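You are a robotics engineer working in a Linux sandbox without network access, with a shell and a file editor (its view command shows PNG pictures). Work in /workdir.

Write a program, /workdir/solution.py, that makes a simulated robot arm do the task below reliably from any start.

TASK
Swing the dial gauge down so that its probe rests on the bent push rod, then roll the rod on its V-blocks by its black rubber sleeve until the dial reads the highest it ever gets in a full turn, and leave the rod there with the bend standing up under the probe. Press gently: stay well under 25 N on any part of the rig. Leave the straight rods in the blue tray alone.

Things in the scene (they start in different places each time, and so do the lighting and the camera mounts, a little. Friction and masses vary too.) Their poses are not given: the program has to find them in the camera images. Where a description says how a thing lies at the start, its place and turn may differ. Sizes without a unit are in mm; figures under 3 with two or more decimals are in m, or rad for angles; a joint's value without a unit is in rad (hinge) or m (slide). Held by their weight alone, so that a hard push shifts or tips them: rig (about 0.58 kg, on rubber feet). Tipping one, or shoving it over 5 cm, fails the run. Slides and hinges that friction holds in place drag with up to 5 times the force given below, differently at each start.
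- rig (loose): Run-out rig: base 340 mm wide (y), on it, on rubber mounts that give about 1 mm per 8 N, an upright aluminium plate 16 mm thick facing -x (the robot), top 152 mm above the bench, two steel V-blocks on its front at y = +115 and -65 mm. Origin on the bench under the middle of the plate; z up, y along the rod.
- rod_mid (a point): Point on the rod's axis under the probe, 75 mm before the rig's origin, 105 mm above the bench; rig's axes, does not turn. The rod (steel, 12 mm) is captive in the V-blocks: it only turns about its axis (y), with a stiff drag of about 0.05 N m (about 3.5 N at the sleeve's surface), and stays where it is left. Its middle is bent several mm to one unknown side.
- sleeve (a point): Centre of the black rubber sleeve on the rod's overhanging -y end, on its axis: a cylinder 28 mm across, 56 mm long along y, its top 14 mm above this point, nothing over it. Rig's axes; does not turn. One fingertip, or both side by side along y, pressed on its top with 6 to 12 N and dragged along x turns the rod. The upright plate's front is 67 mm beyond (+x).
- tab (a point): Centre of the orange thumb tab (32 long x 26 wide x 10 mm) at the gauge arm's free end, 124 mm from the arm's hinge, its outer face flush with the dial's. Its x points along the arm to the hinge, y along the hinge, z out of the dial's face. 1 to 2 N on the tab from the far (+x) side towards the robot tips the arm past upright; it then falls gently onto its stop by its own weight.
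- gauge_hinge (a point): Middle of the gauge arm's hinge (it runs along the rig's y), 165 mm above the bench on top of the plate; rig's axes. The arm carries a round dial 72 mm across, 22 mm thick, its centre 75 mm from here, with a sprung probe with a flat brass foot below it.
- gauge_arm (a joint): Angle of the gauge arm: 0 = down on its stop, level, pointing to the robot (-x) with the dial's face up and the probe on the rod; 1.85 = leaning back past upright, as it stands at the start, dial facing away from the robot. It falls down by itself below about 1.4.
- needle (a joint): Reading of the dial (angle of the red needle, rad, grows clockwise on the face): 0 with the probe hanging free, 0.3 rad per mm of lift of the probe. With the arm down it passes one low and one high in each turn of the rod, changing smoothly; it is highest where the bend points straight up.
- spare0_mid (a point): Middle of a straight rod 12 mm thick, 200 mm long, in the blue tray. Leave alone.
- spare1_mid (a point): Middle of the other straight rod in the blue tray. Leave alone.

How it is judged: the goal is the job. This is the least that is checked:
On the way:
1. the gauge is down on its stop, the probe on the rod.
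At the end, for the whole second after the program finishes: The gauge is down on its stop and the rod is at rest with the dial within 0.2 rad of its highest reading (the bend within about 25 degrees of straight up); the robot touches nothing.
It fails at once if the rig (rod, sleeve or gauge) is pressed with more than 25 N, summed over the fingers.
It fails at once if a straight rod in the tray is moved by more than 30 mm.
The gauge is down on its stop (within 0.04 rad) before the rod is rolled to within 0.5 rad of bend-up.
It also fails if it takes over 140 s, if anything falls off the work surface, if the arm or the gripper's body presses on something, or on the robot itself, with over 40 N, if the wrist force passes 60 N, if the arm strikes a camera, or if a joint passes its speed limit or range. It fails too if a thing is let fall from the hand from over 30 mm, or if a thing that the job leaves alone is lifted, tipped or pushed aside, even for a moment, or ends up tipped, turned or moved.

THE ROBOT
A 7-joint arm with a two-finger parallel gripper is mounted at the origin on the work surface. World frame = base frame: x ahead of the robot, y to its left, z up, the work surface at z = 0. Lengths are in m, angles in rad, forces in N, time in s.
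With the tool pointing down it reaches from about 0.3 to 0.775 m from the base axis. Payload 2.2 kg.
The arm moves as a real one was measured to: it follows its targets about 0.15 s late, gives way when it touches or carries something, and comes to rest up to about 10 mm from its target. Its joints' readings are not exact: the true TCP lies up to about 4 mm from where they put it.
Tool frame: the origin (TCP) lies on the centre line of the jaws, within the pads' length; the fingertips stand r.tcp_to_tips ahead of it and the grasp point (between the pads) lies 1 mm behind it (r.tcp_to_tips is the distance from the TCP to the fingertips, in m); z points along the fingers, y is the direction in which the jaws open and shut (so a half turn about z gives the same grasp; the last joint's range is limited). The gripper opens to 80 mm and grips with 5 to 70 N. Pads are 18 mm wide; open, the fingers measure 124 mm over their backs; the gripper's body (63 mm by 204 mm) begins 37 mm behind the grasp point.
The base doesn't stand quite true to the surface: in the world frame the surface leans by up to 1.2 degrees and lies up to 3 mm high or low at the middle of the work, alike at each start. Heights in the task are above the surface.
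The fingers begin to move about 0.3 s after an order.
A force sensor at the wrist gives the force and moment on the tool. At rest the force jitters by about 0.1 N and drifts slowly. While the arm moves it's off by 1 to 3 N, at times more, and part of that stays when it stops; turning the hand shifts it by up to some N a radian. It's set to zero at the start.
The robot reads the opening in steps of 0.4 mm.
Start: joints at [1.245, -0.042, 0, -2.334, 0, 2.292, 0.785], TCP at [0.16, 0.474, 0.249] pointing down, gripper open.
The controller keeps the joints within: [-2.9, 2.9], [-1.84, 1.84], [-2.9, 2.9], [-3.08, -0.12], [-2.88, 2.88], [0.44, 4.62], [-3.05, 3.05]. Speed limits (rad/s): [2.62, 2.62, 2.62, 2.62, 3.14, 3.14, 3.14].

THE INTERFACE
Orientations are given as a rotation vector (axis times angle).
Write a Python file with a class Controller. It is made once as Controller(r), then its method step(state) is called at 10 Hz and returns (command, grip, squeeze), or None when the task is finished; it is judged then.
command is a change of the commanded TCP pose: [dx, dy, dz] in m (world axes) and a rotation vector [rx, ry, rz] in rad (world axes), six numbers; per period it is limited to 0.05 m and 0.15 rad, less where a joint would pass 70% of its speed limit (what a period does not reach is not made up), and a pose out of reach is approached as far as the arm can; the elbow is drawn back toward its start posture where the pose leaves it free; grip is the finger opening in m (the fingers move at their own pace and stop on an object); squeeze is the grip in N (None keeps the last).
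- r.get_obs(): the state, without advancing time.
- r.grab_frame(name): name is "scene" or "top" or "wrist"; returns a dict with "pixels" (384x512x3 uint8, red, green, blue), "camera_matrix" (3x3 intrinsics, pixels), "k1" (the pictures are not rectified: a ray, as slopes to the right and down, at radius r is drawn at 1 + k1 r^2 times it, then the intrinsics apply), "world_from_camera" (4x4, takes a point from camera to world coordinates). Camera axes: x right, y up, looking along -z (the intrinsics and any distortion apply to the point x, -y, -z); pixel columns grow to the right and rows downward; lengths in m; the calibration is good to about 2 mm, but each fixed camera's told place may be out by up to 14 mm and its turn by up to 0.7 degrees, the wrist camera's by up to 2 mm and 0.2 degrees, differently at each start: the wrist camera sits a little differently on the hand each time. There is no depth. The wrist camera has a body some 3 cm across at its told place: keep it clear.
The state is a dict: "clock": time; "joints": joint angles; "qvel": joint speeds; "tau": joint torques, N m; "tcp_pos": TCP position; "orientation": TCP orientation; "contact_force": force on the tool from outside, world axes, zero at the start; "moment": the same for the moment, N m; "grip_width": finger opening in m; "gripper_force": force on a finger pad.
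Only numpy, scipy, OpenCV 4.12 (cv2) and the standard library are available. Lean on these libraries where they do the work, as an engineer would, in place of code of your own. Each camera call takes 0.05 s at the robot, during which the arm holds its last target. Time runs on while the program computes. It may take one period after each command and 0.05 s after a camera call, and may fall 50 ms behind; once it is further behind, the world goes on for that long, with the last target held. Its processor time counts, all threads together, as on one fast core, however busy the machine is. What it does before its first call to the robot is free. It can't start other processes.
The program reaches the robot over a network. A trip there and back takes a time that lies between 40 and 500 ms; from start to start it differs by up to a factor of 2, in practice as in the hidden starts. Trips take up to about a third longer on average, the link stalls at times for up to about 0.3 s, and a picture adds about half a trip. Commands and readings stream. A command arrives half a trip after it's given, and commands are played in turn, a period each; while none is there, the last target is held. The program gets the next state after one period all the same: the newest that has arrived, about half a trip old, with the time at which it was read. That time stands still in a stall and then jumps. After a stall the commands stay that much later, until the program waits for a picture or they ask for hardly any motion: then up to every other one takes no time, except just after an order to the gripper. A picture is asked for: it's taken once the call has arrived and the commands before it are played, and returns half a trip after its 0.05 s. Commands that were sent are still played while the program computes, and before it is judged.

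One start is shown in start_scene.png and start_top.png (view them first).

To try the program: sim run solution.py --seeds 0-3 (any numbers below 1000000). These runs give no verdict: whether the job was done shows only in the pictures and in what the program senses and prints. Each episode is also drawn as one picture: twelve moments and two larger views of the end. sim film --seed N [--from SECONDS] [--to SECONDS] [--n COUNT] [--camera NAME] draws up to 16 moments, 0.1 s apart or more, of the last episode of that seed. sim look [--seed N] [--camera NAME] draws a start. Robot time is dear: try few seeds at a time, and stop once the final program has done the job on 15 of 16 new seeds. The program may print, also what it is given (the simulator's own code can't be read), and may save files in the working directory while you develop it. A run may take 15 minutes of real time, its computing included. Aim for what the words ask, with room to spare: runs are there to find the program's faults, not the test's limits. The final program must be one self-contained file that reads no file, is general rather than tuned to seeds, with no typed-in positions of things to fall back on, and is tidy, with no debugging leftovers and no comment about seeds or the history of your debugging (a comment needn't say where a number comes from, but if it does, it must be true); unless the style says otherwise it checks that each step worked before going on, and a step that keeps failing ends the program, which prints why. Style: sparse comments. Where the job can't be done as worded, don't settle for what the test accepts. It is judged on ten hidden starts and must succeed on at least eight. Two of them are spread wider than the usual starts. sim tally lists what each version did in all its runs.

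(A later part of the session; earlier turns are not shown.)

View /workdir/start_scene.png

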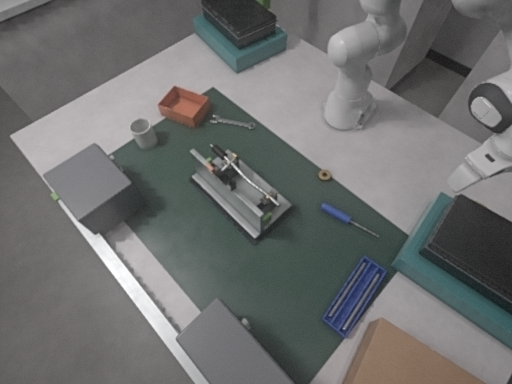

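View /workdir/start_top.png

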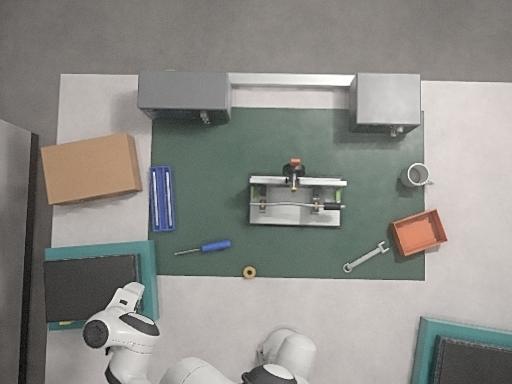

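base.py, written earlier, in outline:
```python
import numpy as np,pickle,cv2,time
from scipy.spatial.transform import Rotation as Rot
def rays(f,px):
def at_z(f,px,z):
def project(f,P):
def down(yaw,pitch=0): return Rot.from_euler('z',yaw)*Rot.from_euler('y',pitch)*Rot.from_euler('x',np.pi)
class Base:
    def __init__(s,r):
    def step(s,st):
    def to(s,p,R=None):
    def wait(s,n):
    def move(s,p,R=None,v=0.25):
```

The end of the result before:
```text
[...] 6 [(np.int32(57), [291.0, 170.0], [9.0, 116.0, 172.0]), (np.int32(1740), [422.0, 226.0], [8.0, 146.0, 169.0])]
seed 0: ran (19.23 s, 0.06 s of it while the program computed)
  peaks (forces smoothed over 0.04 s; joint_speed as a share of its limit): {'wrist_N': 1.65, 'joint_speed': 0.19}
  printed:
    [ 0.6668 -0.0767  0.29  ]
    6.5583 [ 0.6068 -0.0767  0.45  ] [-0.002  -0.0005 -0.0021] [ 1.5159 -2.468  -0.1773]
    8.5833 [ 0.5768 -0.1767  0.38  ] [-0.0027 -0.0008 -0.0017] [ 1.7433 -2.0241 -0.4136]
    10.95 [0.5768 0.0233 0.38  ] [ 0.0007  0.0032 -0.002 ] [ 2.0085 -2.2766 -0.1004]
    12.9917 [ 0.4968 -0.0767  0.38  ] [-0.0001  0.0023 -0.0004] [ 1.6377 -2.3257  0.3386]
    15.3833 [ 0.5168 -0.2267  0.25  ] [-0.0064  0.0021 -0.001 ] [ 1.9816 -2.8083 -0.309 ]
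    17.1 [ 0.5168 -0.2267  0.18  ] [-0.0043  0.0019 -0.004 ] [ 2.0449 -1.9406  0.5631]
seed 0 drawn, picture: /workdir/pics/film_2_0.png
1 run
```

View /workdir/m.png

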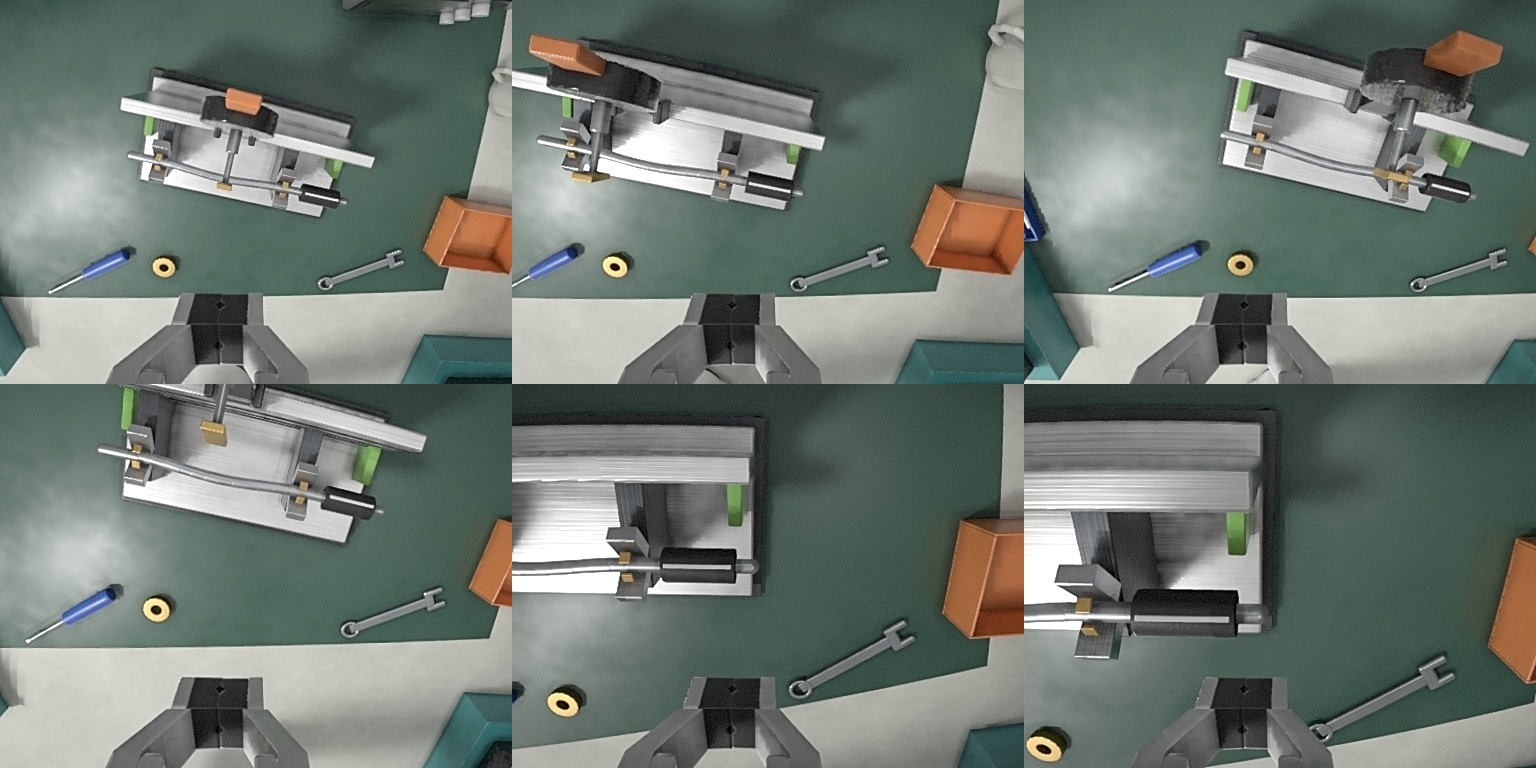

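```bash
cd /workdir; python3 - <<'E'
import pickle,cv2,numpy as np
from base import *
fr,log=pickle.load(open('/workdir/d/e1.pkl','rb'))
im=[f['pixels'][...,::-1] for f in fr[2:]]
a=cv2.resize(im[0][50:240,100:400],None,fx=4,fy=4,interpolation=cv2.INTER_CUBIC)
b=cv2.resize(im[5][170:360,0:300],None,fx=4,fy=4,interpolation=cv2.INTER_CUBIC)
cv2.imwrite('m.png',np.vstack([a,b]))
for f in fr[2:]:
    h=cv2.cvtColor(f['pixels'],cv2.COLOR_RGB2HSV)
    R=Rot.from_rotvec(f['st']['orientation']);T=f['world_from_camera']
    print('cam in tool',R.inv().apply(T[:3,3]-f['st']['tcp_pos']))
    for nm,m in dict(tab=(h[...,0]<14)&(h[...,1]>90)&(h[...,2]>60),brass=(h[...,0]>=14)&(h[...,0]<28)&(h[...,1]>80)&(h[...,2]>60),green=(h[...,0]>35)&(h[...,0]<60)&(h[...,1]>90)&(h[...,2]>60)).items():
        n,l,st,c=cv2.connectedComponentsWithStats(m.astype('u1'))
        print(nm,[(int(st[k,4]),c[k].round(1).tolist(),np.median(h[l==k],0).tolist()) for k in range(1,n) if st[k,4]>12])
E
```

View /workdir/m.png

```text
cam in tool [ 0.0799  0.0134 -0.0844]
tab [(768, [243.1, 101.3], [11.0, 130.0, 208.0]), (5093, [471.2, 237.5], [11.0, 160.0, 177.0])]
brass [(15, [158.7, 155.9], [20.0, 88.0, 181.0]), (18, [285.9, 183.1], [20.0, 86.5, 131.0]), (61, [224.0, 185.8], [20.0, 93.0, 188.0]), (185, [435.8, 226.1], [16.0, 109.0, 89.0]), (244, [164.6, 266.3], [20.0, 97.0, 238.0])]
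green [(79, [149.5, 125.3], [48.0, 101.0, 187.0]), (86, [335.0, 168.2], [48.0, 99.0, 151.5])]
cam in tool [ 0.0799  0.0135 -0.0845]
tab [(1713, [56.1, 54.6], [11.0, 140.0, 182.0]), (7809, [458.7, 231.9], [11.0, 160.0, 171.0])]
brass [(40, [59.1, 141.1], [20.0, 95.0, 146.0]), (25, [59.6, 153.2], [19.0, 90.0, 134.0]), (41, [213.5, 171.3], [20.0, 94.0, 184.0]), (229, [77.3, 176.2], [20.0, 104.0, 111.0]), (20, [210.7, 183.8], [19.0, 91.0, 159.0]), (129, [409.6, 215.7], [17.0, 114.0, 79.0]), (33, [434.9, 186.0], [15.0, 122.0, 76.0]), (43, [406.0, 256.1], [16.0, 100.0, 121.0]), (246, [103.7, 265.8], [22.0, 92.0, 255.0]), (17, [421.5, 267.5], [15.0, 90.0, 112.0])]
green [(62, [54.5, 106.2], [48.0, 99.0, 179.0]), (22, [58.8, 108.2], [49.0, 128.5, 76.5]), (87, [280.9, 154.3], [48.0, 103.0, 155.0])]
cam in tool [ 0.08    0.0134 -0.0843]
tab [(2295, [438.4, 54.2], [11.0, 151.0, 141.0]), (54, [509.3, 246.1], [12.0, 141.0, 162.0])]
brass [(60, [418.0, 40.4], [15.0, 101.0, 99.0]), (34, [449.7, 34.7], [15.0, 91.0, 98.0]), (13, [454.1, 70.2], [15.0, 91.0, 103.0]), (50, [236.4, 135.6], [20.0, 93.5, 191.0]), (38, [233.1, 149.5], [19.0, 89.5, 177.0]), (292, [372.8, 176.3], [20.0, 98.0, 157.0]), (28, [507.2, 241.8], [17.0, 103.5, 79.5]), (16, [508.2, 252.1], [16.0, 102.0, 115.5]), (348, [216.7, 263.6], [20.0, 103.0, 212.0])]
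green [(223, [220.4, 95.1], [48.0, 106.0, 194.0]), (550, [429.3, 149.7], [48.0, 106.0, 133.0])]
cam in tool [ 0.08    0.0139 -0.0843]
tab [(2447, [495.9, 183.3], [12.0, 158.0, 178.0])]
brass [(416, [213.5, 47.3], [20.0, 97.0, 155.0]), (60, [137.4, 63.6], [20.0, 94.5, 146.0]), (54, [136.4, 80.2], [20.0, 91.5, 181.0]), (56, [303.4, 100.2], [20.0, 96.0, 165.5]), (43, [299.5, 115.8], [20.0, 90.0, 164.0]), (144, [484.6, 165.5], [16.0, 119.0, 79.0]), (53, [479.9, 212.4], [16.0, 102.0, 106.0]), (325, [157.6, 225.0], [22.0, 95.0, 254.0])]
green [(380, [129.0, 22.8], [48.0, 110.0, 170.5]), (434, [367.5, 78.8], [48.0, 103.0, 156.5]), (28, [377.8, 76.4], [53.5, 98.0, 80.0])]
cam in tool [ 0.0801  0.0133 -0.0844]
tab [(8048, [474.8, 196.5], [11.0, 160.0, 156.0])]
brass [(13, [447.9, 138.2], [15.0, 110.0, 86.0]), (114, [112.8, 172.7], [20.0, 105.0, 134.0]), (43, [436.4, 193.9], [15.0, 125.0, 78.0]), (82, [116.0, 193.2], [20.0, 95.0, 163.0]), (57, [443.7, 241.8], [16.0, 96.0, 99.0]), (23, [466.1, 254.3], [17.0, 92.0, 94.0]), (387, [51.6, 320.0], [21.0, 96.0, 252.0])]
green [(497, [223.2, 121.3], [48.0, 113.0, 135.0])]
cam in tool [ 0.0801  0.0134 -0.0844]
tab [(4614, [494.0, 229.0], [12.0, 159.0, 164.0])]
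brass [(16, [492.4, 155.4], [15.0, 115.5, 78.5]), (18, [487.6, 169.1], [15.0, 123.0, 93.0]), (38, [479.9, 199.1], [15.0, 123.0, 82.5]), (223, [59.7, 220.4], [20.0, 114.0, 135.0]), (125, [474.3, 263.2], [16.0, 102.0, 96.0]), (122, [65.9, 245.1], [19.0, 103.5, 145.5]), (477, [20.3, 363.8], [20.0, 100.0, 240.0])]
green [(675, [213.0, 150.0], [48.0, 115.0, 122.0])]
```

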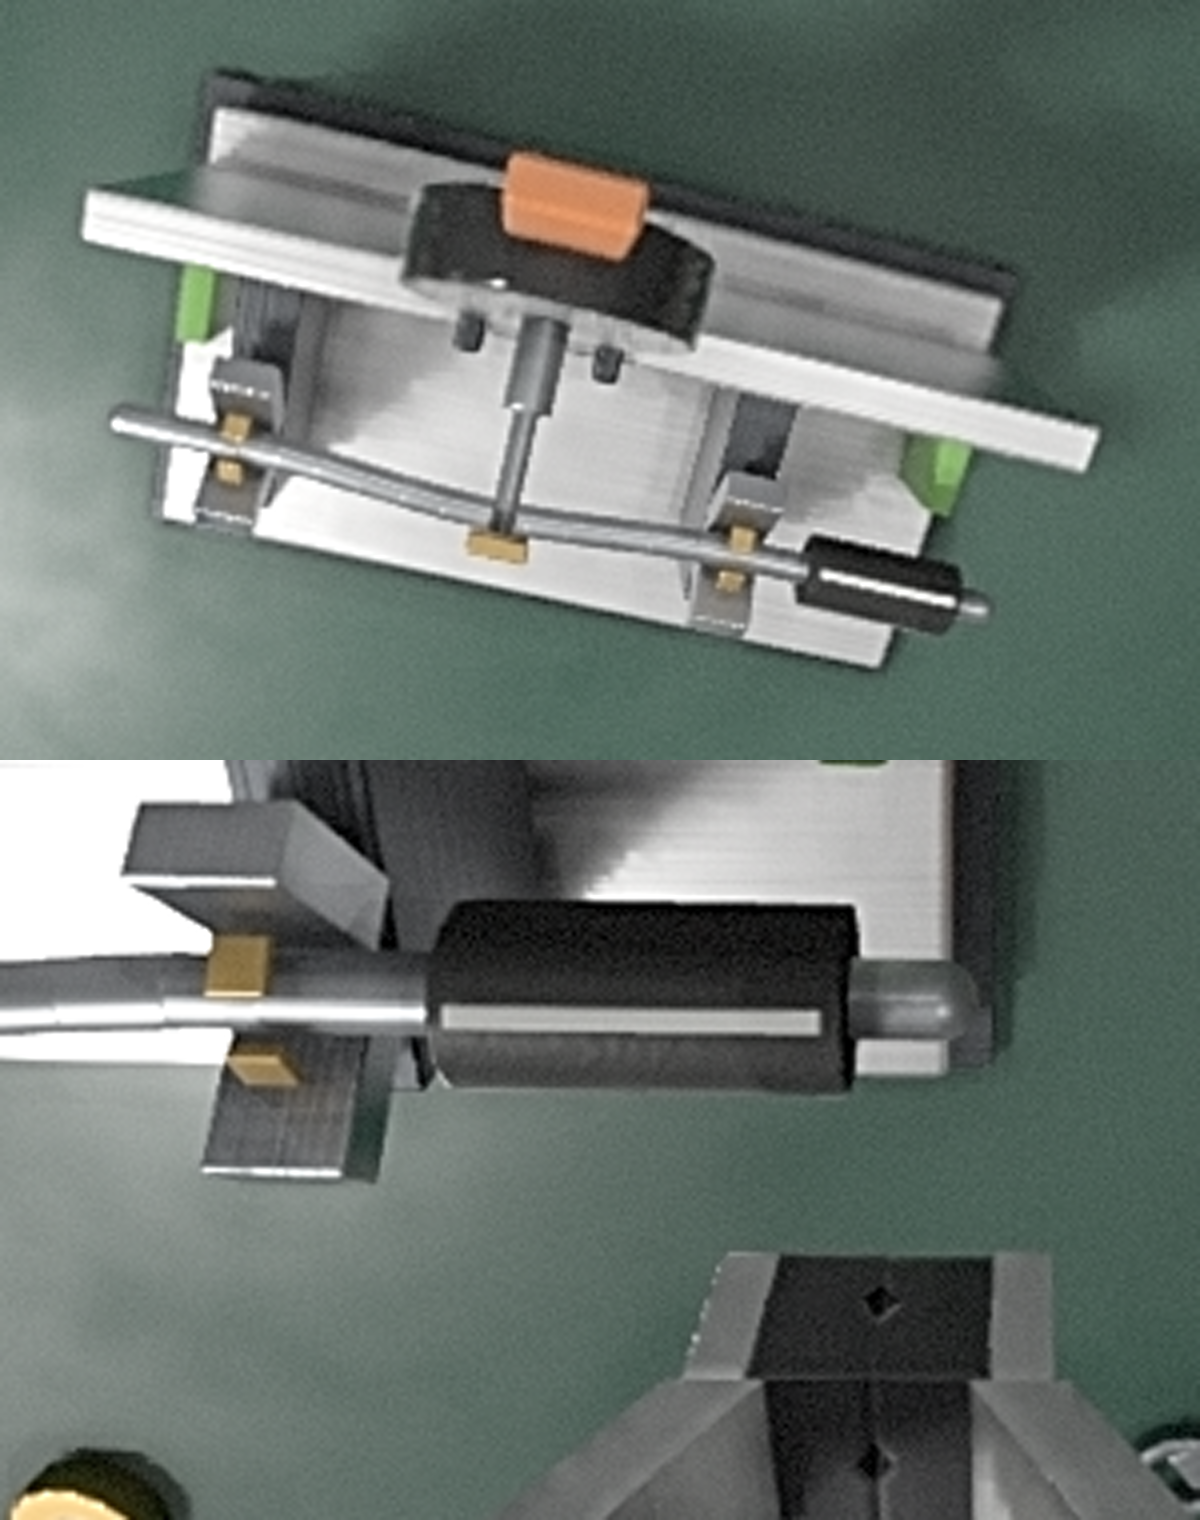

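```bash
cd /workdir; python3 - <<'E'
import pickle,cv2,numpy as np
from base import *
fr,log=pickle.load(open('/workdir/d/e1.pkl','rb'));W=fr[2:]
def tri(obs):
    A=np.zeros((3,3));b=np.zeros(3)
    for i,px in obs:
        o,d=rays(W[i],px);d=d[0]/np.linalg.norm(d);M=np.eye(3)-np.outer(d,d);A+=M;b+=M@o
    p=np.linalg.solve(A,b);return p,[np.round(project(W[i],p)[0]-px,1).tolist() for i,px in obs]
P=dict(tab=[(0,(243.1,101.3)),(1,(56.1,54.6)),(2,(438.4,54.2))],
Lfar=[(0,(158.7,155.9)),(1,(59.1,141.1)),(2,(236.4,135.6)),(3,(137.4,63.6))],
Lnear=[(1,(59.6,153.2)),(2,(233.1,149.5)),(3,(136.4,80.2))],
Rfar=[(0,(285.9,183.1)),(1,(213.5,171.3)),(3,(303.4,100.2)),(4,(112.8,172.7)),(5,(59.7,220.4))],
Rnear=[(1,(210.7,183.8)),(3,(299.5,115.8)),(4,(116,193.2)),(5,(65.9,245.1))],
foot=[(0,(224,185.8)),(1,(77.3,176.2)),(3,(213.5,47.3))],
gL=[(0,(149.5,125.3)),(2,(220.4,95.1)),(3,(129,22.8))],
gR=[(0,(335,168.2)),(1,(280.9,154.3)),(3,(367.5,78.8)),(4,(223.2,121.3))],
sl=[(0,(320,196)),(1,(259,185)),(2,(423,188)),(3,(348,118)),(4,(187,181.5)),(5,(161,228.5))])
Q={k:tri(v) for k,v in P.items()}
for k in Q:print(k,*Q[k])
L=(Q['Lfar'][0]+Q['Lnear'][0])/2;R=(Q['Rfar'][0]+Q['Rnear'][0])/2
y=L-R;yaw=np.arctan2(-y[0],y[1]);print(yaw,np.linalg.norm(y));Rz=Rot.from_euler('z',yaw)
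o=(L+R)/2-Rz.apply([-.075,.025,0]);o[2]=0;print(o)
for k in Q:print(k,Rz.inv().apply(Q[k][0]-o)*1000)
for i in(4,5):
  R=Rot.from_rotvec(W[i]['st']['orientation']);print(project(W[i],W[i]['st']['tcp_pos']+R.apply([[.009,0,.008],[.009,.008,.008],[.009,0,-.01],[-.009,0,.008]])))
for l in log[::4]:print(round(l['clock'],2),l['contact_force'],l['moment'],l['tcp_pos']-l['p'])
E
```

```text
tab [ 0.6647 -0.0801  0.2825] [[-0.1, -0.3], [-0.1, -0.7], [-0.1, 1.1]]
Lfar [0.5797 0.0412 0.1146] [[0.2, -0.0], [-0.2, -0.9], [-0.2, 1.1], [0.0, -0.1]]
Lnear [0.5636 0.0455 0.1123] [[0.2, 0.0], [-0.3, 0.6], [0.1, -0.7]]
Rfar [ 0.5372 -0.1338  0.1096] [[-0.3, 0.8], [-0.7, 0.3], [0.9, 0.6], [0.1, -1.3], [-0.5, -2.1]]
Rnear [ 0.5207 -0.1295  0.109 ] [[-0.4, 0.7], [0.4, 0.3], [-0.1, -1.1], [0.0, -0.6]]
foot [ 0.5864 -0.0607  0.2574] [[-0.0, 0.1], [-0.8, -0.8], [0.8, 0.9]]
gL [0.6202 0.0588 0.085 ] [[0.1, -2.4], [2.0, 1.0], [-2.3, 2.1]]
gR [ 0.5504 -0.2157  0.0683] [[1.2, -1.1], [-0.5, -3.7], [1.5, 6.2], [-4.1, 0.0]]
sl [ 0.5174 -0.1857  0.1053] [[0.2, -0.3], [-1.8, 0.4], [-0.6, 0.6], [1.6, 0.1], [0.2, -1.5], [0.8, -0.0]]
-0.2392186851719733 0.18015786649635387
[ 0.6172 -0.0862  0.    ]
tab [ 44.6784  17.1578 282.484 ]
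Lfar [-66.6906 114.87   114.616 ]
Lnear [-83.3094 115.2406 112.2938]
Rfar [-66.4592 -65.1721 109.6254]
Rnear [-83.5408 -64.9385 109.0317]
foot [-36.0328  17.463  257.3718]
gL [-31.4983 141.6233  84.9958]
gR [ -34.297  -141.6171   68.2666]
sl [ -73.4104 -120.3285  105.318 ]
[[220.1422 282.088 ]
 [242.4876 282.1591]
 [213.8764 318.802 ]
 [222.4286 320.4795]]
[[219.8516 282.0867]
 [242.2019 282.1565]
 [213.5467 318.8136]
 [222.1556 320.4837]]
0.0 [0. 0. 0.] [-0.0016 -0.001  -0.0024] [-0.0009  0.0009 -0.0039]
1.38 [ 0.1787 -0.1054  0.0322] [0.0008 0.0041 0.0039] [-0.0176  0.0176 -0.0763]
1.77 [-0.6492  2.0264 -1.4752] [0.0117 0.022  0.0024] [-0.0203  0.0291 -0.1011]
2.17 [-0.9796 -0.2259  1.0384] [-0.0732 -0.0159 -0.001 ] [-0.0127  0.0186 -0.0141]
2.55 [-0.3861  0.1534 -0.1654] [ 0.0017  0.0287 -0.0021] [-0.0385  0.0488 -0.0091]
2.93 [0.2189 0.9011 0.0961] [ 0.0305 -0.0111 -0.0019] [-0.0635  0.089  -0.0145]
3.37 [ 0.0111 -1.0768 -0.1796] [ 0.0131 -0.0125  0.0015] [-0.08    0.1115 -0.0166]
3.77 [ 0.9092 -0.8046  0.7711] [ 0.005  -0.0223  0.0014] [-0.0906  0.1246 -0.0183]
4.14 [ 1.0188 -2.9257 -1.0826] [-0.0177 -0.0241 -0.0014] [-0.1005  0.1335 -0.0216]
4.56 [ 2.0798  1.1393 -0.9313] [-0.053   0.0066 -0.0165] [-0.1008  0.1221 -0.0175]
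4.97 [ 2.0215 -2.2086  0.1166] [-0.0413 -0.0194 -0.015 ] [-0.0846  0.0993 -0.0155]
5.37 [ 1.4939 -1.6401  0.2971] [-0.0216 -0.0218 -0.0238] [-0.065   0.0724 -0.012 ]
5.78 [ 2.2004 -3.0107  0.6226] [-0.0191 -0.0446 -0.0305] [-0.0369  0.0382 -0.0075]
6.13 [ 1.3148 -2.1797  0.1595] [-0.0328 -0.0598 -0.0255] [-0.013   0.0095 -0.0037]
6.56 [ 1.5159 -2.468  -0.1773] [-0.0139 -0.0686 -0.018 ] [-0.0009  0.0033  0.0005]
7.58 [ 1.9643 -1.8055  0.0846] [-0.02   -0.0579 -0.0204] [0.0195 0.0698 0.0464]
7.97 [ 1.79   -0.7241  0.7252] [ 0.0607 -0.1023 -0.0194] [0.0201 0.0753 0.0528]
8.37 [ 0.8536 -4.2718 -0.9474] [-0.1427 -0.1091 -0.0218] [-0.      0.0085  0.0054]
9.38 [ 1.9444 -1.8808  0.1522] [-0.0488 -0.1096 -0.0181] [-0.0009 -0.0269 -0.0024]
9.72 [ 1.3929 -2.3133 -0.4937] [-0.0867 -0.1016 -0.0237] [-0.0007 -0.1228 -0.0025]
10.18 [ 1.3599 -0.8069  0.19  ] [-0.1293 -0.1295 -0.0273] [ 0.0049 -0.1274 -0.0024]
10.57 [ 1.7563 -1.9096  0.1762] [ 0.0152 -0.1183 -0.0276] [ 0.0019 -0.0311 -0.0016]
10.95 [ 2.0085 -2.2766 -0.1004] [-0.0906 -0.1236 -0.0196] [ 0.0038  0.007  -0.002 ]
12.02 [ 1.9736 -1.786  -0.3384] [-0.0604 -0.1201 -0.0213] [ 0.0561  0.0723 -0.002 ]
12.4 [ 1.0342 -0.3267 -1.4495] [ 0.0316 -0.2164 -0.0179] [ 0.0625  0.0723 -0.0028]
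12.82 [ 0.5447 -3.2804 -0.576 ] [-0.1505 -0.071  -0.0262] [0.0069 0.0064 0.0001]
13.77 [ 1.6852 -1.802   0.3103] [-0.057  -0.1169 -0.0213] [-0.0026  0.0255  0.0177]
14.18 [ 1.6857 -0.909   0.5262] [-0.004  -0.1316 -0.0231] [-0.0126  0.0958  0.0791]
14.55 [ 2.7083 -2.3786 -0.4734] [-0.1193 -0.0903 -0.0195] [-0.0198  0.1059  0.0903]
14.96 [ 0.9739 -3.2335  0.5346] [-0.0865 -0.1126 -0.0314] [-0.0134  0.0341  0.026 ]
15.38 [ 1.9816 -2.8083 -0.309 ] [-0.0497 -0.1403 -0.0247] [-0.0064  0.0021  0.0057]
16.4 [ 1.7028 -2.4086 -0.1464] [-0.0398 -0.1268 -0.0289] [-0.0052  0.0026  0.0699]
16.8 [ 2.3714 -1.6471  0.0293] [-0.0279 -0.1205 -0.0324] [-0.0069  0.0035  0.027 ]
```

```bash
cd /workdir; cat > e2.py <<'E'
class Controller(Base):
    name='e2'
    def run(s):
        o=np.array([0.6172,-0.0862,0]);yaw=-0.239;Rz=Rot.from_euler('z',yaw)
        W=lambda *p:o+Rz.apply(p)
        s.grip=0
        yield from s.move(s.p+[0.03,-0.03,0.1])
        yield from s.move(W(-.155,.025,.33),down(yaw),v=.4)
        yield from s.wait(4); s.grab('wrist')
        yield from s.move(W(-.1,.02,.37),down(yaw))
        yield from s.move(W(.085,.018,.36),down(yaw,-.17))
        yield from s.move(W(.085,.018,.288))
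        yield from s.wait(3);print('push',s.st['clock'])
        yield from s.move(W(-.04,.018,.288),v=.06)
        yield from s.move(W(-.04,.018,.33),down(yaw))
        yield from s.move(W(-.115,-.03,.26),down(yaw))
        yield from s.wait(4); s.grab('wrist');s.grab('top');s.grab('scene')
        yield from s.move(W(-.081,-.12,.2))
        yield from s.move(W(-.081,-.12,.14))
        yield from s.wait(10);f0=s.st['contact_force'].copy();print('press',s.st['clock'])
        for i in range(80):
            if s.st['contact_force'][2]-f0[2]>5:break
            yield s.to(s.p-[0,0,.0004])
        yield from s.wait(10);s.grab('wrist')
        for i in range(5):
            e=9-(s.st['contact_force'][2]-f0[2])
            if e<1:break
            yield s.to(s.p-[0,0,.001])
            yield from s.wait(8)
        print('drag',s.st['clock'])
        for i in range(30):yield s.to(s.p+Rz.apply([.0006,0,0]))
        yield from s.wait(10);s.grab('wrist')
        yield from s.move(s.p+[0,0,.06])
        yield from s.move(W(-.115,-.03,.26))
        yield from s.wait(4); s.grab('wrist')
E
cat base.py e2.py > x.py; sim run x.py --seeds 0
python3 - <<'E'
from base import *
fr,log=pickle.load(open('/workdir/d/e2.pkl','rb'))
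im=[f['pixels'][...,::-1] for f in fr if f['name']!='scene']
cv2.imwrite('/workdir/m.png',np.vstack([np.hstack(im[0:3]),np.hstack(im[3:6])]))
Ri=Rot.from_euler('z',.239);o=np.array([0.6172,-0.0862,0])
np.set_printoptions(precision=1)
for l in log[60:]:
  p=Ri.apply(l['p']-o)*1e3
  if p[2]<150 or abs(p[2]-288)<.1:print(round(l['clock'],2),p,Ri.apply(l['tcp_pos']-o)*1e3,Ri.apply(l['contact_force']),Ri.apply(l['moment'])*1e3)
E
```

View /workdir/m.png

```text
seed 0: ran (33.38 s)
  peaks (forces smoothed over 0.04 s; joint_speed as a share of its limit): {'wrist_N': 11.93, 'joint_speed': 0.36}
  printed:
    push 6.5667
    press 14.975
    drag 24.95
seed 0 drawn, picture: /workdir/pics/film_3_0.png
1 run
6.48 [ 85.  18. 288.] [ 78.1  17.2 342. ] [ 1.3 -2.8  1.9] [  6.9  98.8 -35.8]
6.57 [ 84.7  18.  288. ] [ 78.6  17.4 325.3] [ 1.2 -4.   0.6] [ 24.2 101.2 -37.5]
6.66 [ 83.8  18.  288. ] [ 79.4  17.4 303.4] [ 4.4 -1.6 -0.7] [ 20.7 130.8 -27.7]
6.74 [ 82.3  18.  288. ] [ 80.4  17.4 287.9] [ 2.5 -2.2 -1.2] [ 23.8 138.7 -31.3]
6.87 [ 80.2  18.  288. ] [ 81.8  17.6 281.6] [ 2.3 -1.8  0.7] [ 48.1 122.5 -26.2]
6.98 [ 77.6  18.  288. ] [ 82.7  17.7 283.7] [ 2.4 -1.9  0.8] [  9.1 107.6 -35. ]
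7.08 [ 74.5  18.  288. ] [ 82.7  17.9 284.4] [ 2.4 -2.   0.6] [ -1.8 112.9 -32.3]
7.17 [ 70.8  18.  288. ] [ 82.7  18.2 284.3] [ 2.1 -1.7  0.2] [  2.2 123.5 -33.2]
7.28 [ 66.7  18.  288. ] [ 82.6  18.4 284.1] [ 2.5 -1.9 -0. ] [  1.7 119.1 -34.1]
7.38 [ 62.1  18.  288. ] [ 82.6  18.8 284.1] [ 2.9 -1.8  0.1] [ -8.2 118.5 -33.9]
7.48 [ 57.2  18.  288. ] [ 82.3  19.1 284.4] [ 2.7 -1.7  0.3] [ -9.4  95.3 -32.8]
7.58 [ 52.  18. 288.] [ 80.7  19.4 284.3] [ 3.1 -1.8  0.1] [-11.8 100.9 -34. ]
7.67 [ 46.4  18.  288. ] [ 78.6  19.6 284.3] [ 2.2 -1.9 -0.4] [-11.5 102.5 -31.1]
7.76 [ 40.6  18.  288. ] [ 75.8  19.8 284.3] [ 2.3 -1.6  0.6] [-14.3  95.4 -32.4]
7.88 [ 34.7  18.  288. ] [ 71.2  20.1 284.4] [ 2.6 -1.7  1.1] [-22.4 102.4 -35.5]
7.97 [ 28.6  18.  288. ] [ 67.7  20.2 284.4] [ 2.4 -1.9  0.5] [-21.8  98.4 -39.6]
8.04 [ 22.5  18.  288. ] [ 64.5  20.3 284.6] [ 3.3 -1.8  0.8] [ -46.1 -156.6  -23.9]
8.18 [ 16.4  18.  288. ] [ 59.6  20.3 286.2] [ 3.5 -1.5  2.3] [ -51.3 -236.8  -11.3]
8.26 [ 10.3  18.  288. ] [ 55.8  20.3 287.2] [ 5.  -2.1  3. ] [ -52.6 -282.6  -16.5]
8.37 [  4.4  18.  288. ] [ 49.9  20.3 287.9] [ 3.8 -3.   2.3] [ -47.9 -214.5  -23.6]
8.47 [ -1.4  18.  288. ] [ 43.2  20.4 287.4] [ 3.  -2.4  2.6] [ -55.2 -144.3  -21.7]
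8.58 [ -7.  18. 288.] [ 36.3  20.4 286.4] [ 3.3 -1.7  0.9] [-50.4 -79.  -19.6]
8.68 [-12.2  18.  288. ] [ 29.9  20.5 285.8] [ 3.3 -2.5  0.7] [-54.5 -33.8 -25.7]
8.76 [-17.1  18.  288. ] [ 25.1  20.5 285.6] [ 4.1 -1.1  1.3] [-55.1 -14.7 -26.5]
8.87 [-21.7  18.  288. ] [ 18.1  20.6 285.3] [ 2.3 -2.   0.1] [-49.1  20.  -26.6]
8.97 [-25.8  18.  288. ] [ 11.2  20.6 285.1] [ 2.9 -2.9  1.5] [-42.2  38.9 -32.7]
9.07 [-29.5  18.  288. ] [  5.   20.6 284.9] [ 2.8 -2.4  0.9] [-36.7  18.  -32.5]
9.18 [-32.6  18.  288. ] [ -1.4  20.7 284.6] [ 2.7 -2.2  0.3] [-39.2  65.2 -38.8]
9.28 [-35.2  18.  288. ] [ -6.6  20.7 284.3] [ 2.6 -1.8  0.7] [-34.3  93.2 -37.6]
9.37 [-37.3  18.  288. ] [-11.5  20.7 284.2] [ 2.6 -1.9  0.2] [-28.9 101.2 -39. ]
9.45 [-38.8  18.  288. ] [-15.7  20.8 284.3] [ 2.5 -1.8  0.7] [-29.1 105.1 -34.1]
9.57 [-39.7  18.  288. ] [-21.5  20.8 284.5] [ 2.8 -1.9  0. ] [-27.8 114.1 -36.3]
9.68 [-40.  18. 288.] [-25.6  20.8 284.5] [ 2.8 -2.5  0.9] [-40.4 103.7 -40.2]
13.8 [ -81.  -120.   148.8] [-106.7  -79.   231.9] [ 1.4 -4.7  1.6] [ -45.1 -106.8  -30.1]
13.91 [ -81. -120.  140.] [-100.6 -101.2  216. ] [ 1.8 -4.2 -0.2] [-114.7 -117.2  -37.8]
14.03 [ -81. -120.  140.] [ -93.4 -116.3  203.6] [ 1.6 -4.1 -0.7] [-137.3 -152.4  -22.7]
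14.11 [ -81. -120.  140.] [ -89.7 -120.5  198.7] [ 3.  -2.7  0.6] [-101.4 -179.6  -28. ]
14.18 [ -81. -120.  140.] [ -88.2 -120.8  195. ] [ 2.5 -1.8  1. ] [ -25.8 -195.6  -30. ]
14.27 [ -81. -120.  140.] [ -87.8 -120.   188. ] [ 2.7 -3.2  1.4] [ -16.2 -172.2  -23.3]
14.43 [ -81. -120.  140.] [ -89.  -118.5  158.1] [ 1.5 -1.8 -1.4] [   2.3 -110.   -26.2]
14.51 [ -81. -120.  140.] [ -88.8 -118.5  142.9] [ 2.5 -1.4 -0.3] [   7.  -143.6  -23.4]
14.58 [ -81. -120.  140.] [ -88.3 -118.8  135.6] [ 2.7 -1.6 -2.6] [   5.4 -130.1  -27.6]
14.71 [ -81. -120.  140.] [ -86.  -119.3  135.9] [ 2.5 -2.   0.1] [  -3.6 -141.6  -20.5]
14.82 [ -81. -120.  140.] [ -83.8 -119.6  137.6] [ 2.2 -1.9  0.4] [ -13.1 -155.6  -22.3]
14.93 [ -81. -120.  140.] [ -83.6 -119.5  137.7] [ 2.6 -2.1 -0.2] [  -4.7 -120.   -27.4]
14.97 [ -81.  -120.   139.6] [ -83.6 -119.5  137.7] [ 2.2 -1.8 -0.1] [  -3.9 -119.1  -27.8]
15.11 [ -81.  -120.   139.2] [ -83.6 -119.3  137.6] [ 2.5 -1.7 -0.1] [ -15.9 -129.6  -23.7]
15.22 [ -81.  -120.   138.8] [ -83.6 -119.2  137.6] [ 2.4 -1.9 -0.1] [  -4.8 -125.7  -31.7]
15.29 [ -81.  -120.   138.4] [ -83.7 -119.2  137.5] [ 2.1 -1.7 -0. ] [  -8.2 -123.5  -27. ]
15.42 [ -81. -120.  138.] [ -83.7 -119.1  137.5] [ 2.  -2.3 -0. ] [ -18.3 -130.4  -20.4]
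15.53 [ -81.  -120.   137.6] [ -83.7 -119.   137.5] [ 2.1 -2.1 -0.1] [ -16.1 -121.8  -29.7]
15.6 [ -81.  -120.   137.2] [ -83.7 -119.   137.4] [ 2.4 -2.5  0.3] [ -26.  -122.3  -21.6]
15.72 [ -81.  -120.   136.8] [ -83.7 -118.9  137.4] [ 2.4 -2.1  0. ] [  -8.8 -132.9  -24.3]
15.8 [ -81.  -120.   136.4] [ -83.7 -118.8  137.4] [ 2.3 -1.9 -0.1] [ -13.8 -128.9  -26. ]
15.93 [ -81. -120.  136.] [ -83.7 -118.7  137.4] [ 2.4 -1.9 -0.3] [ -20.4 -122.8  -30.5]
16.02 [ -81.  -120.   135.6] [ -83.7 -118.7  137.3] [ 2.3 -1.9 -0. ] [ -15.6 -117.   -24.7]
16.08 [ -81.  -120.   135.2] [ -83.7 -118.7  137.3] [ 2.5 -2.2 -0.2] [ -11.7 -121.2  -30.5]
16.19 [ -81.  -120.   134.8] [ -83.7 -118.6  137.3] [ 2.7 -1.7 -0.1] [ -21.3 -128.2  -25.9]
16.31 [ -81.  -120.   134.4] [ -83.7 -118.5  137.3] [ 2.4 -2.3  0. ] [ -13.6 -120.3  -25.3]
16.4 [ -81. -120.  134.] [ -83.7 -118.5  137.3] [ 2.1 -2.2 -0. ] [ -19.1 -129.9  -26.2]
16.52 [ -81.  -120.   133.6] [ -83.7 -118.4  137.2] [ 2.1 -1.8  0.3] [ -22.3 -126.8  -23.2]
16.6 [ -81.  -120.   133.2] [ -83.7 -118.4  137.2] [ 2.4 -2.1  0.2] [ -20.6 -129.8  -28.5]
16.68 [ -81.  -120.   132.8] [ -83.7 -118.3  137.2] [ 2.1 -1.8 -0.2] [ -22.1 -128.   -25.2]
16.82 [ -81.  -120.   132.4] [ -83.9 -118.3  137. ] [ 2.5 -1.7  0. ] [ -16.2 -124.6  -29.4]
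16.92 [ -81. -120.  132.] [ -84.1 -118.2  136.8] [ 2.4 -2.  -0.1] [ -28.8 -136.7  -25.2]
17.02 [ -81.  -120.   131.6] [ -84.4 -118.1  136.6] [ 2.5 -1.9 -0. ] [ -29.8 -138.5  -32.4]
17.12 [ -81.  -120.   131.2] [ -84.5 -118.1  136.5] [ 2.4 -1.8  0.3] [ -22.7 -128.7  -26.3]
17.23 [ -81.  -120.   130.8] [ -84.7 -118.   136.2] [ 2.5 -2.2  0. ] [ -25.3 -132.5  -28.8]
17.32 [ -81.  -120.   130.4] [ -84.9 -118.   135.9] [ 2.2 -2.  -0.3] [ -28.9 -133.3  -26.5]
17.43 [ -81. -120.  130.] [ -85.  -117.9  135.5] [ 2.3 -2.1 -0.3] [ -33.2 -144.4  -29.9]
17.5 [ -81.  -120.   129.6] [ -85.1 -117.9  135.2] [ 2.2 -2.1 -0. ] [ -25.9 -127.9  -23.1]
17.62 [ -81.  -120.   129.2] [ -85.1 -117.9  134.7] [ 2.4 -1.9 -0.4] [ -36.1 -132.2  -25.9]
17.68 [ -81.  -120.   128.8] [ -85.2 -117.9  134.5] [ 2.2 -2.  -0.3] [ -33.2 -136.5  -31.2]
17.78 [ -81.  -120.   128.4] [ -85.1 -117.9  134. ] [ 2.3 -2.1 -0. ] [ -30.4 -124.   -26.2]
17.92 [ -81. -120.  128.] [ -85.1 -117.8  133.5] [ 2.3 -1.7 -0. ] [ -29.6 -132.7  -26.1]
18.02 [ -81.  -120.   127.6] [ -85.1 -117.8  133.1] [ 1.9 -1.9 -0.3] [ -28.9 -135.2  -28.1]
18.09 [ -81.  -120.   127.2] [ -85.1 -117.8  132.8] [ 2.1 -2.1  0.2] [ -20.6 -132.3  -27.8]
18.22 [ -81.  -120.   126.8] [ -85.1 -117.8  132.3] [ 2.4 -2.2  0.1] [ -29.1 -135.5  -26.9]
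18.32 [ -81.  -120.   126.4] [ -85.1 -117.8  131.9] [ 2.5 -2.1  0.1] [ -30.3 -134.2  -26.9]
18.41 [ -81. -120.  126.] [ -85.1 -117.7  131.6] [ 2.4 -2.   0.2] [ -34.  -145.7  -25.1]
18.52 [ -81.  -120.   125.6] [ -85.1 -117.7  131.1] [ 2.4 -2.1  0.2] [ -32.  -134.6  -27.5]
18.61 [ -81.  -120.   125.2] [ -85.  -117.7  130.8] [ 2.2 -2.1  0.2] [ -30.  -137.8  -28.6]
18.69 [ -81.  -120.   124.8] [ -85.  -117.7  130.4] [ 2.3 -2.  -0.1] [ -29.8 -133.5  -24.1]
18.79 [ -81.  -120.   124.4] [ -85.  -117.7  130. ] [ 2.6 -2.   0.2] [ -31.5 -132.3  -24.6]
18.91 [ -81. -120.  124.] [ -85.  -117.7  129.6] [ 2.6 -1.9  0. ] [ -32.2 -134.6  -26.8]
19.02 [ -81.  -120.   123.6] [ -85.  -117.7  129.1] [ 2.5 -2.3 -0.1] [ -36.7 -141.7  -27.8]
19.11 [ -81.  -120.   123.2] [ -85.  -117.7  128.8] [ 2.5 -2.3  0.2] [ -31.1 -141.7  -26.5]
19.22 [ -81.  -120.   122.8] [ -85.  -117.6  128.4] [ 2.3 -1.7  0.2] [ -27.2 -132.   -30.1]
19.31 [ -81.  -120.   122.4] [ -85.  -117.6  128. ] [ 2.3 -2.  -0. ] [ -27.1 -131.7  -24. ]
19.41 [ -81. -120.  122.] [ -85.  -117.6  127.6] [ 2.2 -2.  -0. ] [ -30.9 -137.1  -27.1]
19.52 [ -81.  -120.   121.6] [ -85.  -117.6  127.1] [ 2.7 -2.2 -0. ] [ -31.2 -136.9  -25.4]
19.6 [ -81.  -120.   121.2] [ -85.  -117.6  126.8] [ 2.6 -1.7  0. ] [ -26.2 -135.6  -27.2]
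19.69 [ -81.  -120.   120.8] [ -85.  -117.6  126.5] [ 2.5 -1.9 -0. ] [ -24.9 -134.5  -26.5]
19.79 [ -81.  -120.   120.4] [ -85.  -117.6  126.1] [ 2.2 -1.7  0.1] [ -32.3 -133.7  -23.3]
19.88 [ -81. -120.  120.] [ -85.  -117.6  125.7] [ 2.2 -1.9  0.1] [ -27.2 -137.2  -35. ]
20.02 [ -81.  -120.   119.6] [ -85.  -117.6  125.2] [ 2.3 -1.8 -0.1] [ -25.7 -131.3  -28.8]
20.09 [ -81.  -120.   119.2] [ -84.9 -117.6  124.9] [ 2.5 -1.9  0.1] [ -32.  -138.   -28.6]
20.22 [ -81.  -120.   118.8] [ -84.9 -117.6  124.4] [ 2.2 -2.   0.3] [ -31.2 -137.1  -25.2]
20.3 [ -81.  -120.   118.4] [ -84.9 -117.6  124.1] [ 2.4 -1.9  0.3] [ -29.4 -136.5  -22. ]
20.41 [ -81. -120.  118.] [ -85.  -117.6  123.6] [ 2.1 -1.6  0.2] [ -39.3 -132.8  -28. ]
20.51 [ -81.  -120.   117.6] [ -85.  -117.6  123.2] [ 2.4 -1.9 -0. ] [ -35.5 -137.3  -29.6]
20.62 [ -81.  -120.   117.2] [ -84.9 -117.6  122.8] [ 2.6 -1.9 -0.1] [ -40.1 -148.9  -26.5]
20.73 [ -81.  -120.   116.8] [ -84.9 -117.6  122.4] [ 2.1 -1.8  0.3] [ -31.3 -115.5  -28.6]
20.82 [ -81.  -120.   116.4] [ -84.9 -117.6  122.4] [ 2.4 -1.9  0.8] [-31.  -96.6 -21.1]
20.92 [ -81. -120.  116.] [ -84.9 -117.6  122.3] [ 1.9 -1.8  0.9] [-35.7 -97.6 -23.8]
20.99 [ -81.  -120.   115.6] [ -84.9 -117.6  122.2] [ 2.1 -2.   1.2] [-34.9 -72.2 -25.5]
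21.12 [ -81.  -120.   115.2] [ -84.9 -117.6  122.1] [ 2.  -2.   1.6] [-28.7 -47.3 -29.3]
21.23 [ -81.  -120.   114.8] [ -84.9 -117.6  122. ] [ 2.4 -2.1  1.8] [-33.  -39.5 -28.9]
21.27 [ -81.  -120.   114.4] [ -84.9 -117.6  122. ] [ 2.  -1.7  2.2] [-29.6 -30.5 -24.6]
21.43 [ -81. -120.  114.] [ -84.9 -117.6  121.8] [ 1.9 -1.6  2.6] [-23.5  -5.8 -26.6]
21.49 [ -81.  -120.   113.6] [ -84.9 -117.6  121.8] [ 1.6 -1.8  2.8] [-21.    7.4 -27.6]
21.62 [ -81.  -120.   113.2] [ -84.9 -117.6  121.7] [ 1.6 -1.7  3.1] [-22.4  31.2 -27.3]
21.71 [ -81.  -120.   112.8] [ -84.9 -117.6  121.6] [ 1.6 -1.8  3.2] [-13.1  42.6 -23.7]
21.8 [ -81.  -120.   112.4] [ -84.9 -117.6  121.5] [ 1.6 -1.8  3.8] [-22.1  53.6 -30.4]
21.92 [ -81. -120.  112.] [ -84.9 -117.6  121.4] [ 1.3 -1.8  4.4] [-13.2  72.6 -28.4]
22.0 [ -81.  -120.   111.6] [ -84.9 -117.6  121.3] [ 1.2 -1.7  4.6] [-23.3  83.7 -28.2]
22.12 [ -81.  -120.   111.2] [ -84.9 -117.6  121.2] [ 1.2 -1.9  4.9] [-17.5 111.4 -26.1]
22.15 [ -81.  -120.   110.8] [ -84.9 -117.6  121.2] [ 0.9 -1.7  4.7] [-18.4 114.4 -27.4]
22.15 [ -81.  -120.   110.4] [ -84.9 -117.6  121.2] [ 0.9 -1.7  4.7] [-18.4 114.4 -27.4]
22.38 [ -81.  -120.   110.4] [ -84.9 -117.6  121. ] [ 1.1 -1.8  5.6] [-12.5 145.1 -29.1]
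22.52 [ -81.  -120.   110.4] [ -84.9 -117.6  120.9] [ 0.9 -1.7  5.9] [ -1.8 177.1 -24.4]
22.62 [ -81.  -120.   110.4] [ -84.9 -117.6  120.9] [ 1.1 -1.9  6.1] [ -8.8 180.2 -26.1]
22.72 [ -81.  -120.   110.4] [ -84.9 -117.6  120.9] [ 0.9 -1.8  6.5] [ -8.  180.8 -24.1]
22.79 [ -81.  -120.   110.4] [ -84.9 -117.6  120.8] [ 0.8 -1.7  6.4] [ -6.1 197.8 -29.3]
22.86 [ -81.  -120.   110.4] [ -84.9 -117.6  120.7] [ 1.  -1.5  6.7] [ -1.5 213.  -31.9]
22.99 [ -81.  -120.   110.4] [ -84.9 -117.6  120.6] [ 0.5 -1.5  7.1] [ -1.4 231.7 -29.9]
23.12 [ -81.  -120.   110.4] [ -84.9 -117.6  120.6] [ 0.7 -1.7  7.3] [  3.3 247.4 -25.5]
23.22 [ -81.  -120.   110.4] [ -84.9 -117.6  120.6] [ 0.5 -1.6  7.3] [ -4. 253. -25.]
23.32 [ -81.  -120.   110.4] [ -84.9 -117.6  120.6] [ 0.6 -1.6  7.4] [-12.5 250.7 -23.3]
23.43 [ -81.  -120.   109.4] [ -84.9 -117.6  120.6] [ 0.8 -1.8  7.4] [ -6.4 250.5 -22.6]
24.06 [ -81.  -120.   109.4] [ -84.9 -117.6  120.6] [ 0.6 -1.9  7.3] [-13.  246.9 -24.2]
24.06 [ -81.  -120.   109.4] [ -84.9 -117.6  120.6] [ 0.6 -1.9  7.3] [-13.  246.9 -24.2]
24.35 [ -81.  -120.   109.4] [ -84.9 -117.6  120.6] [ 0.7 -1.6  7.1] [-16.4 245.  -28.2]
24.46 [ -81.  -120.   109.4] [ -84.9 -117.6  120.6] [ 0.6 -1.9  7.2] [-13.4 243.  -16.8]
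24.56 [ -81.  -120.   109.4] [ -84.9 -117.6  120.6] [ 0.6 -1.8  7.3] [-17.3 240.7 -26.5]
24.64 [ -81.  -120.   109.4] [ -84.9 -117.6  120.5] [ 0.5 -1.7  7.7] [ -3.7 253.8 -26. ]
24.73 [ -81.  -120.   109.4] [ -84.9 -117.6  120.4] [-0.2 -1.7  8.2] [ -2.7 296.  -28.7]
24.82 [ -81.  -120.   109.4] [ -84.9 -117.6  120.4] [-0.  -1.9  8.3] [  6. 308. -23.]
24.95 [ -80.4 -120.   109.4] [ -84.9 -117.6  120.4] [ 0.4 -1.9  8.2] [ -0.9 316.  -23.2]
25.06 [ -79.8 -120.   109.4] [ -84.9 -117.6  120.4] [ 0.3 -1.9  8.5] [ -7.8 313.  -20.1]
25.12 [ -79.2 -120.   109.4] [ -84.9 -117.6  120.4] [ 0.2 -1.9  8.4] [ -4.7 312.1 -20. ]
25.25 [ -78.6 -120.   109.4] [ -84.9 -117.6  120.4] [ 0.4 -1.9  8.2] [ -0.2 306.  -20.8]
25.34 [ -78.  -120.   109.4] [ -84.9 -117.6  120.4] [ 0.1 -1.6  8.3] [-11.9 309.8 -18.8]
25.46 [ -77.4 -120.   109.4] [ -84.9 -117.6  120.4] [-0.3 -1.8  8.2] [ -7.8 313.2 -25. ]
25.52 [ -76.8 -120.   109.4] [ -84.9 -117.6  120.4] [ 0.1 -1.6  8.1] [-21.2 332.7 -26.6]
25.62 [ -76.2 -120.   109.4] [ -84.9 -117.6  120.4] [ 0.2 -1.9  8.1] [-28.3 355.7 -27.7]
25.76 [ -75.6 -120.   109.4] [ -84.8 -117.6  120.4] [-0.2 -1.8  8.4] [-34.7 387.  -27.6]
25.85 [ -75.  -120.   109.4] [ -84.8 -117.6  120.4] [-0.3 -2.   8.3] [-42.7 410.7 -19.3]
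25.94 [ -74.4 -120.   109.4] [ -84.8 -117.6  120.4] [-0.3 -2.1  8.1] [-43.6 440.4 -24.5]
26.06 [ -73.8 -120.   109.4] [ -84.8 -117.6  120.4] [-0.6 -2.2  8.6] [-57.2 462.7 -22.5]
26.14 [ -73.2 -120.   109.4] [ -84.8 -117.6  120.4] [-0.5 -2.1  8.2] [-65.4 481.6 -22.6]
26.25 [ -72.6 -120.   109.4] [ -84.8 -117.6  120.4] [-0.6 -2.   8.3] [-74.1 514.3 -18.2]
26.32 [ -72.  -120.   109.4] [ -84.7 -117.6  120.4] [-1.3 -2.2  8.4] [-71.2 604.8 -21.2]
26.42 [ -71.4 -120.   109.4] [ -84.7 -117.6  120.4] [-1.5 -2.2  8.5] [-70.6 720.4 -20.8]
26.54 [ -70.8 -120.   109.4] [ -84.6 -117.6  120.4] [-2.3 -1.9  8.9] [-67.7 881.2 -13.4]
26.65 [ -70.2 -120.   109.4] [ -84.5 -117.6  120.3] [-2.9 -2.2  8.9] [ -61.5 1005.6   -8.5]
26.75 [ -69.6 -120.   109.4] [ -84.5 -117.6  120.3] [-3.6 -2.1  9.1] [ -57.  1136.4   -8.9]
26.86 [ -69.  -120.   109.4] [ -84.4 -117.6  120.3] [-4.4 -2.1  9.4] [ -53.2 1279.4   -6.6]
26.92 [ -68.4 -120.   109.4] [ -84.4 -117.6  120.3] [-4.6 -2.1  9.4] [ -48.  1357.   -10.8]
26.92 [ -67.8 -120.   109.4] [ -84.4 -117.6  120.3] [-4.6 -2.1  9.4] [ -48.  1357.   -10.8]
27.11 [ -67.2 -120.   109.4] [ -83.9 -117.6  120.4] [-4.5 -1.8  9.5] [ -48.9 1391.9   -3.2]
27.24 [ -66.6 -120.   109.4] [ -82.8 -117.6  120.7] [-4.3 -1.9  9.6] [ -38.3 1259.4   -5.8]
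27.33 [ -66.  -120.   109.4] [ -81.7 -117.6  120.9] [-3.8 -1.8  9.4] [ -22.  1189.2    0.8]
27.45 [ -65.4 -120.   109.4] [ -80.4 -117.7  121.1] [-3.4 -2.2 10. ] [  28.4 1091.6   10.7]
27.53 [ -64.8 -120.   109.4] [ -79.6 -117.7  121.2] [-3.  -2.1 10. ] [  46.3 1046.1   23.7]
27.59 [ -64.2 -120.   109.4] [ -79.1 -117.7  121.2] [-3.2 -2.  10.3] [ -32.9 1018.    30.4]
27.75 [ -63.6 -120.   109.4] [ -77.7 -117.7  121.1] [-3.2 -2.4 10. ] [  42.1 1026.6   26.2]
27.85 [ -63.  -120.   109.4] [ -77.  -117.7  121.1] [-3.5 -2.3  9.8] [  65.9 1018.9   24.8]
27.93 [ -63.  -120.   109.4] [ -76.4 -117.7  121.2] [-3.2 -2.7  9.8] [ 60.4 997.1  27.2]
28.02 [ -63.  -120.   109.4] [ -75.8 -117.7  121.2] [-2.8 -1.9  9.6] [ 74.5 988.4  18.1]
28.13 [ -63.  -120.   109.4] [ -74.9 -117.7  121.2] [-3.  -1.9  9.9] [ 98.7 994.   44.5]
28.23 [ -63.  -120.   109.4] [ -74.3 -117.7  121.2] [-3.1 -2.3  9.6] [ 126.5 1013.5   60.5]
28.36 [ -63.  -120.   109.4] [ -73.5 -117.8  121.2] [-3.  -2.1 10.2] [ 157.  1023.3   62. ]
28.42 [ -63.  -120.   109.4] [ -73.2 -117.8  121.2] [-3.5 -2.3 10.3] [ 134.2 1017.7   82. ]
28.42 [ -63.  -120.   109.4] [ -73.2 -117.8  121.2] [-3.5 -2.3 10.3] [ 134.2 1017.7   82. ]
28.42 [ -63.  -120.   109.4] [ -73.2 -117.8  121.2] [-3.5 -2.3 10.3] [ 134.2 1017.7   82. ]
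28.76 [ -63.  -120.   109.4] [ -71.9 -117.8  121.2] [-2.7 -2.1 10.1] [183.7 993.8  79. ]
28.86 [ -63.  -120.   109.4] [ -71.9 -117.8  121.2] [-2.6 -1.9 10.2] [171.2 995.5  86.1]
28.95 [ -63.  -120.   118.2] [ -71.9 -117.8  121.2] [-2.5 -2.1  9.9] [176.3 989.2  87.1]
29.65 [ -63.  -120.   139.4] [ -71.9 -117.7  121.2] [-2.6 -2.1  9.8] [176.9 994.5  79.8]
```

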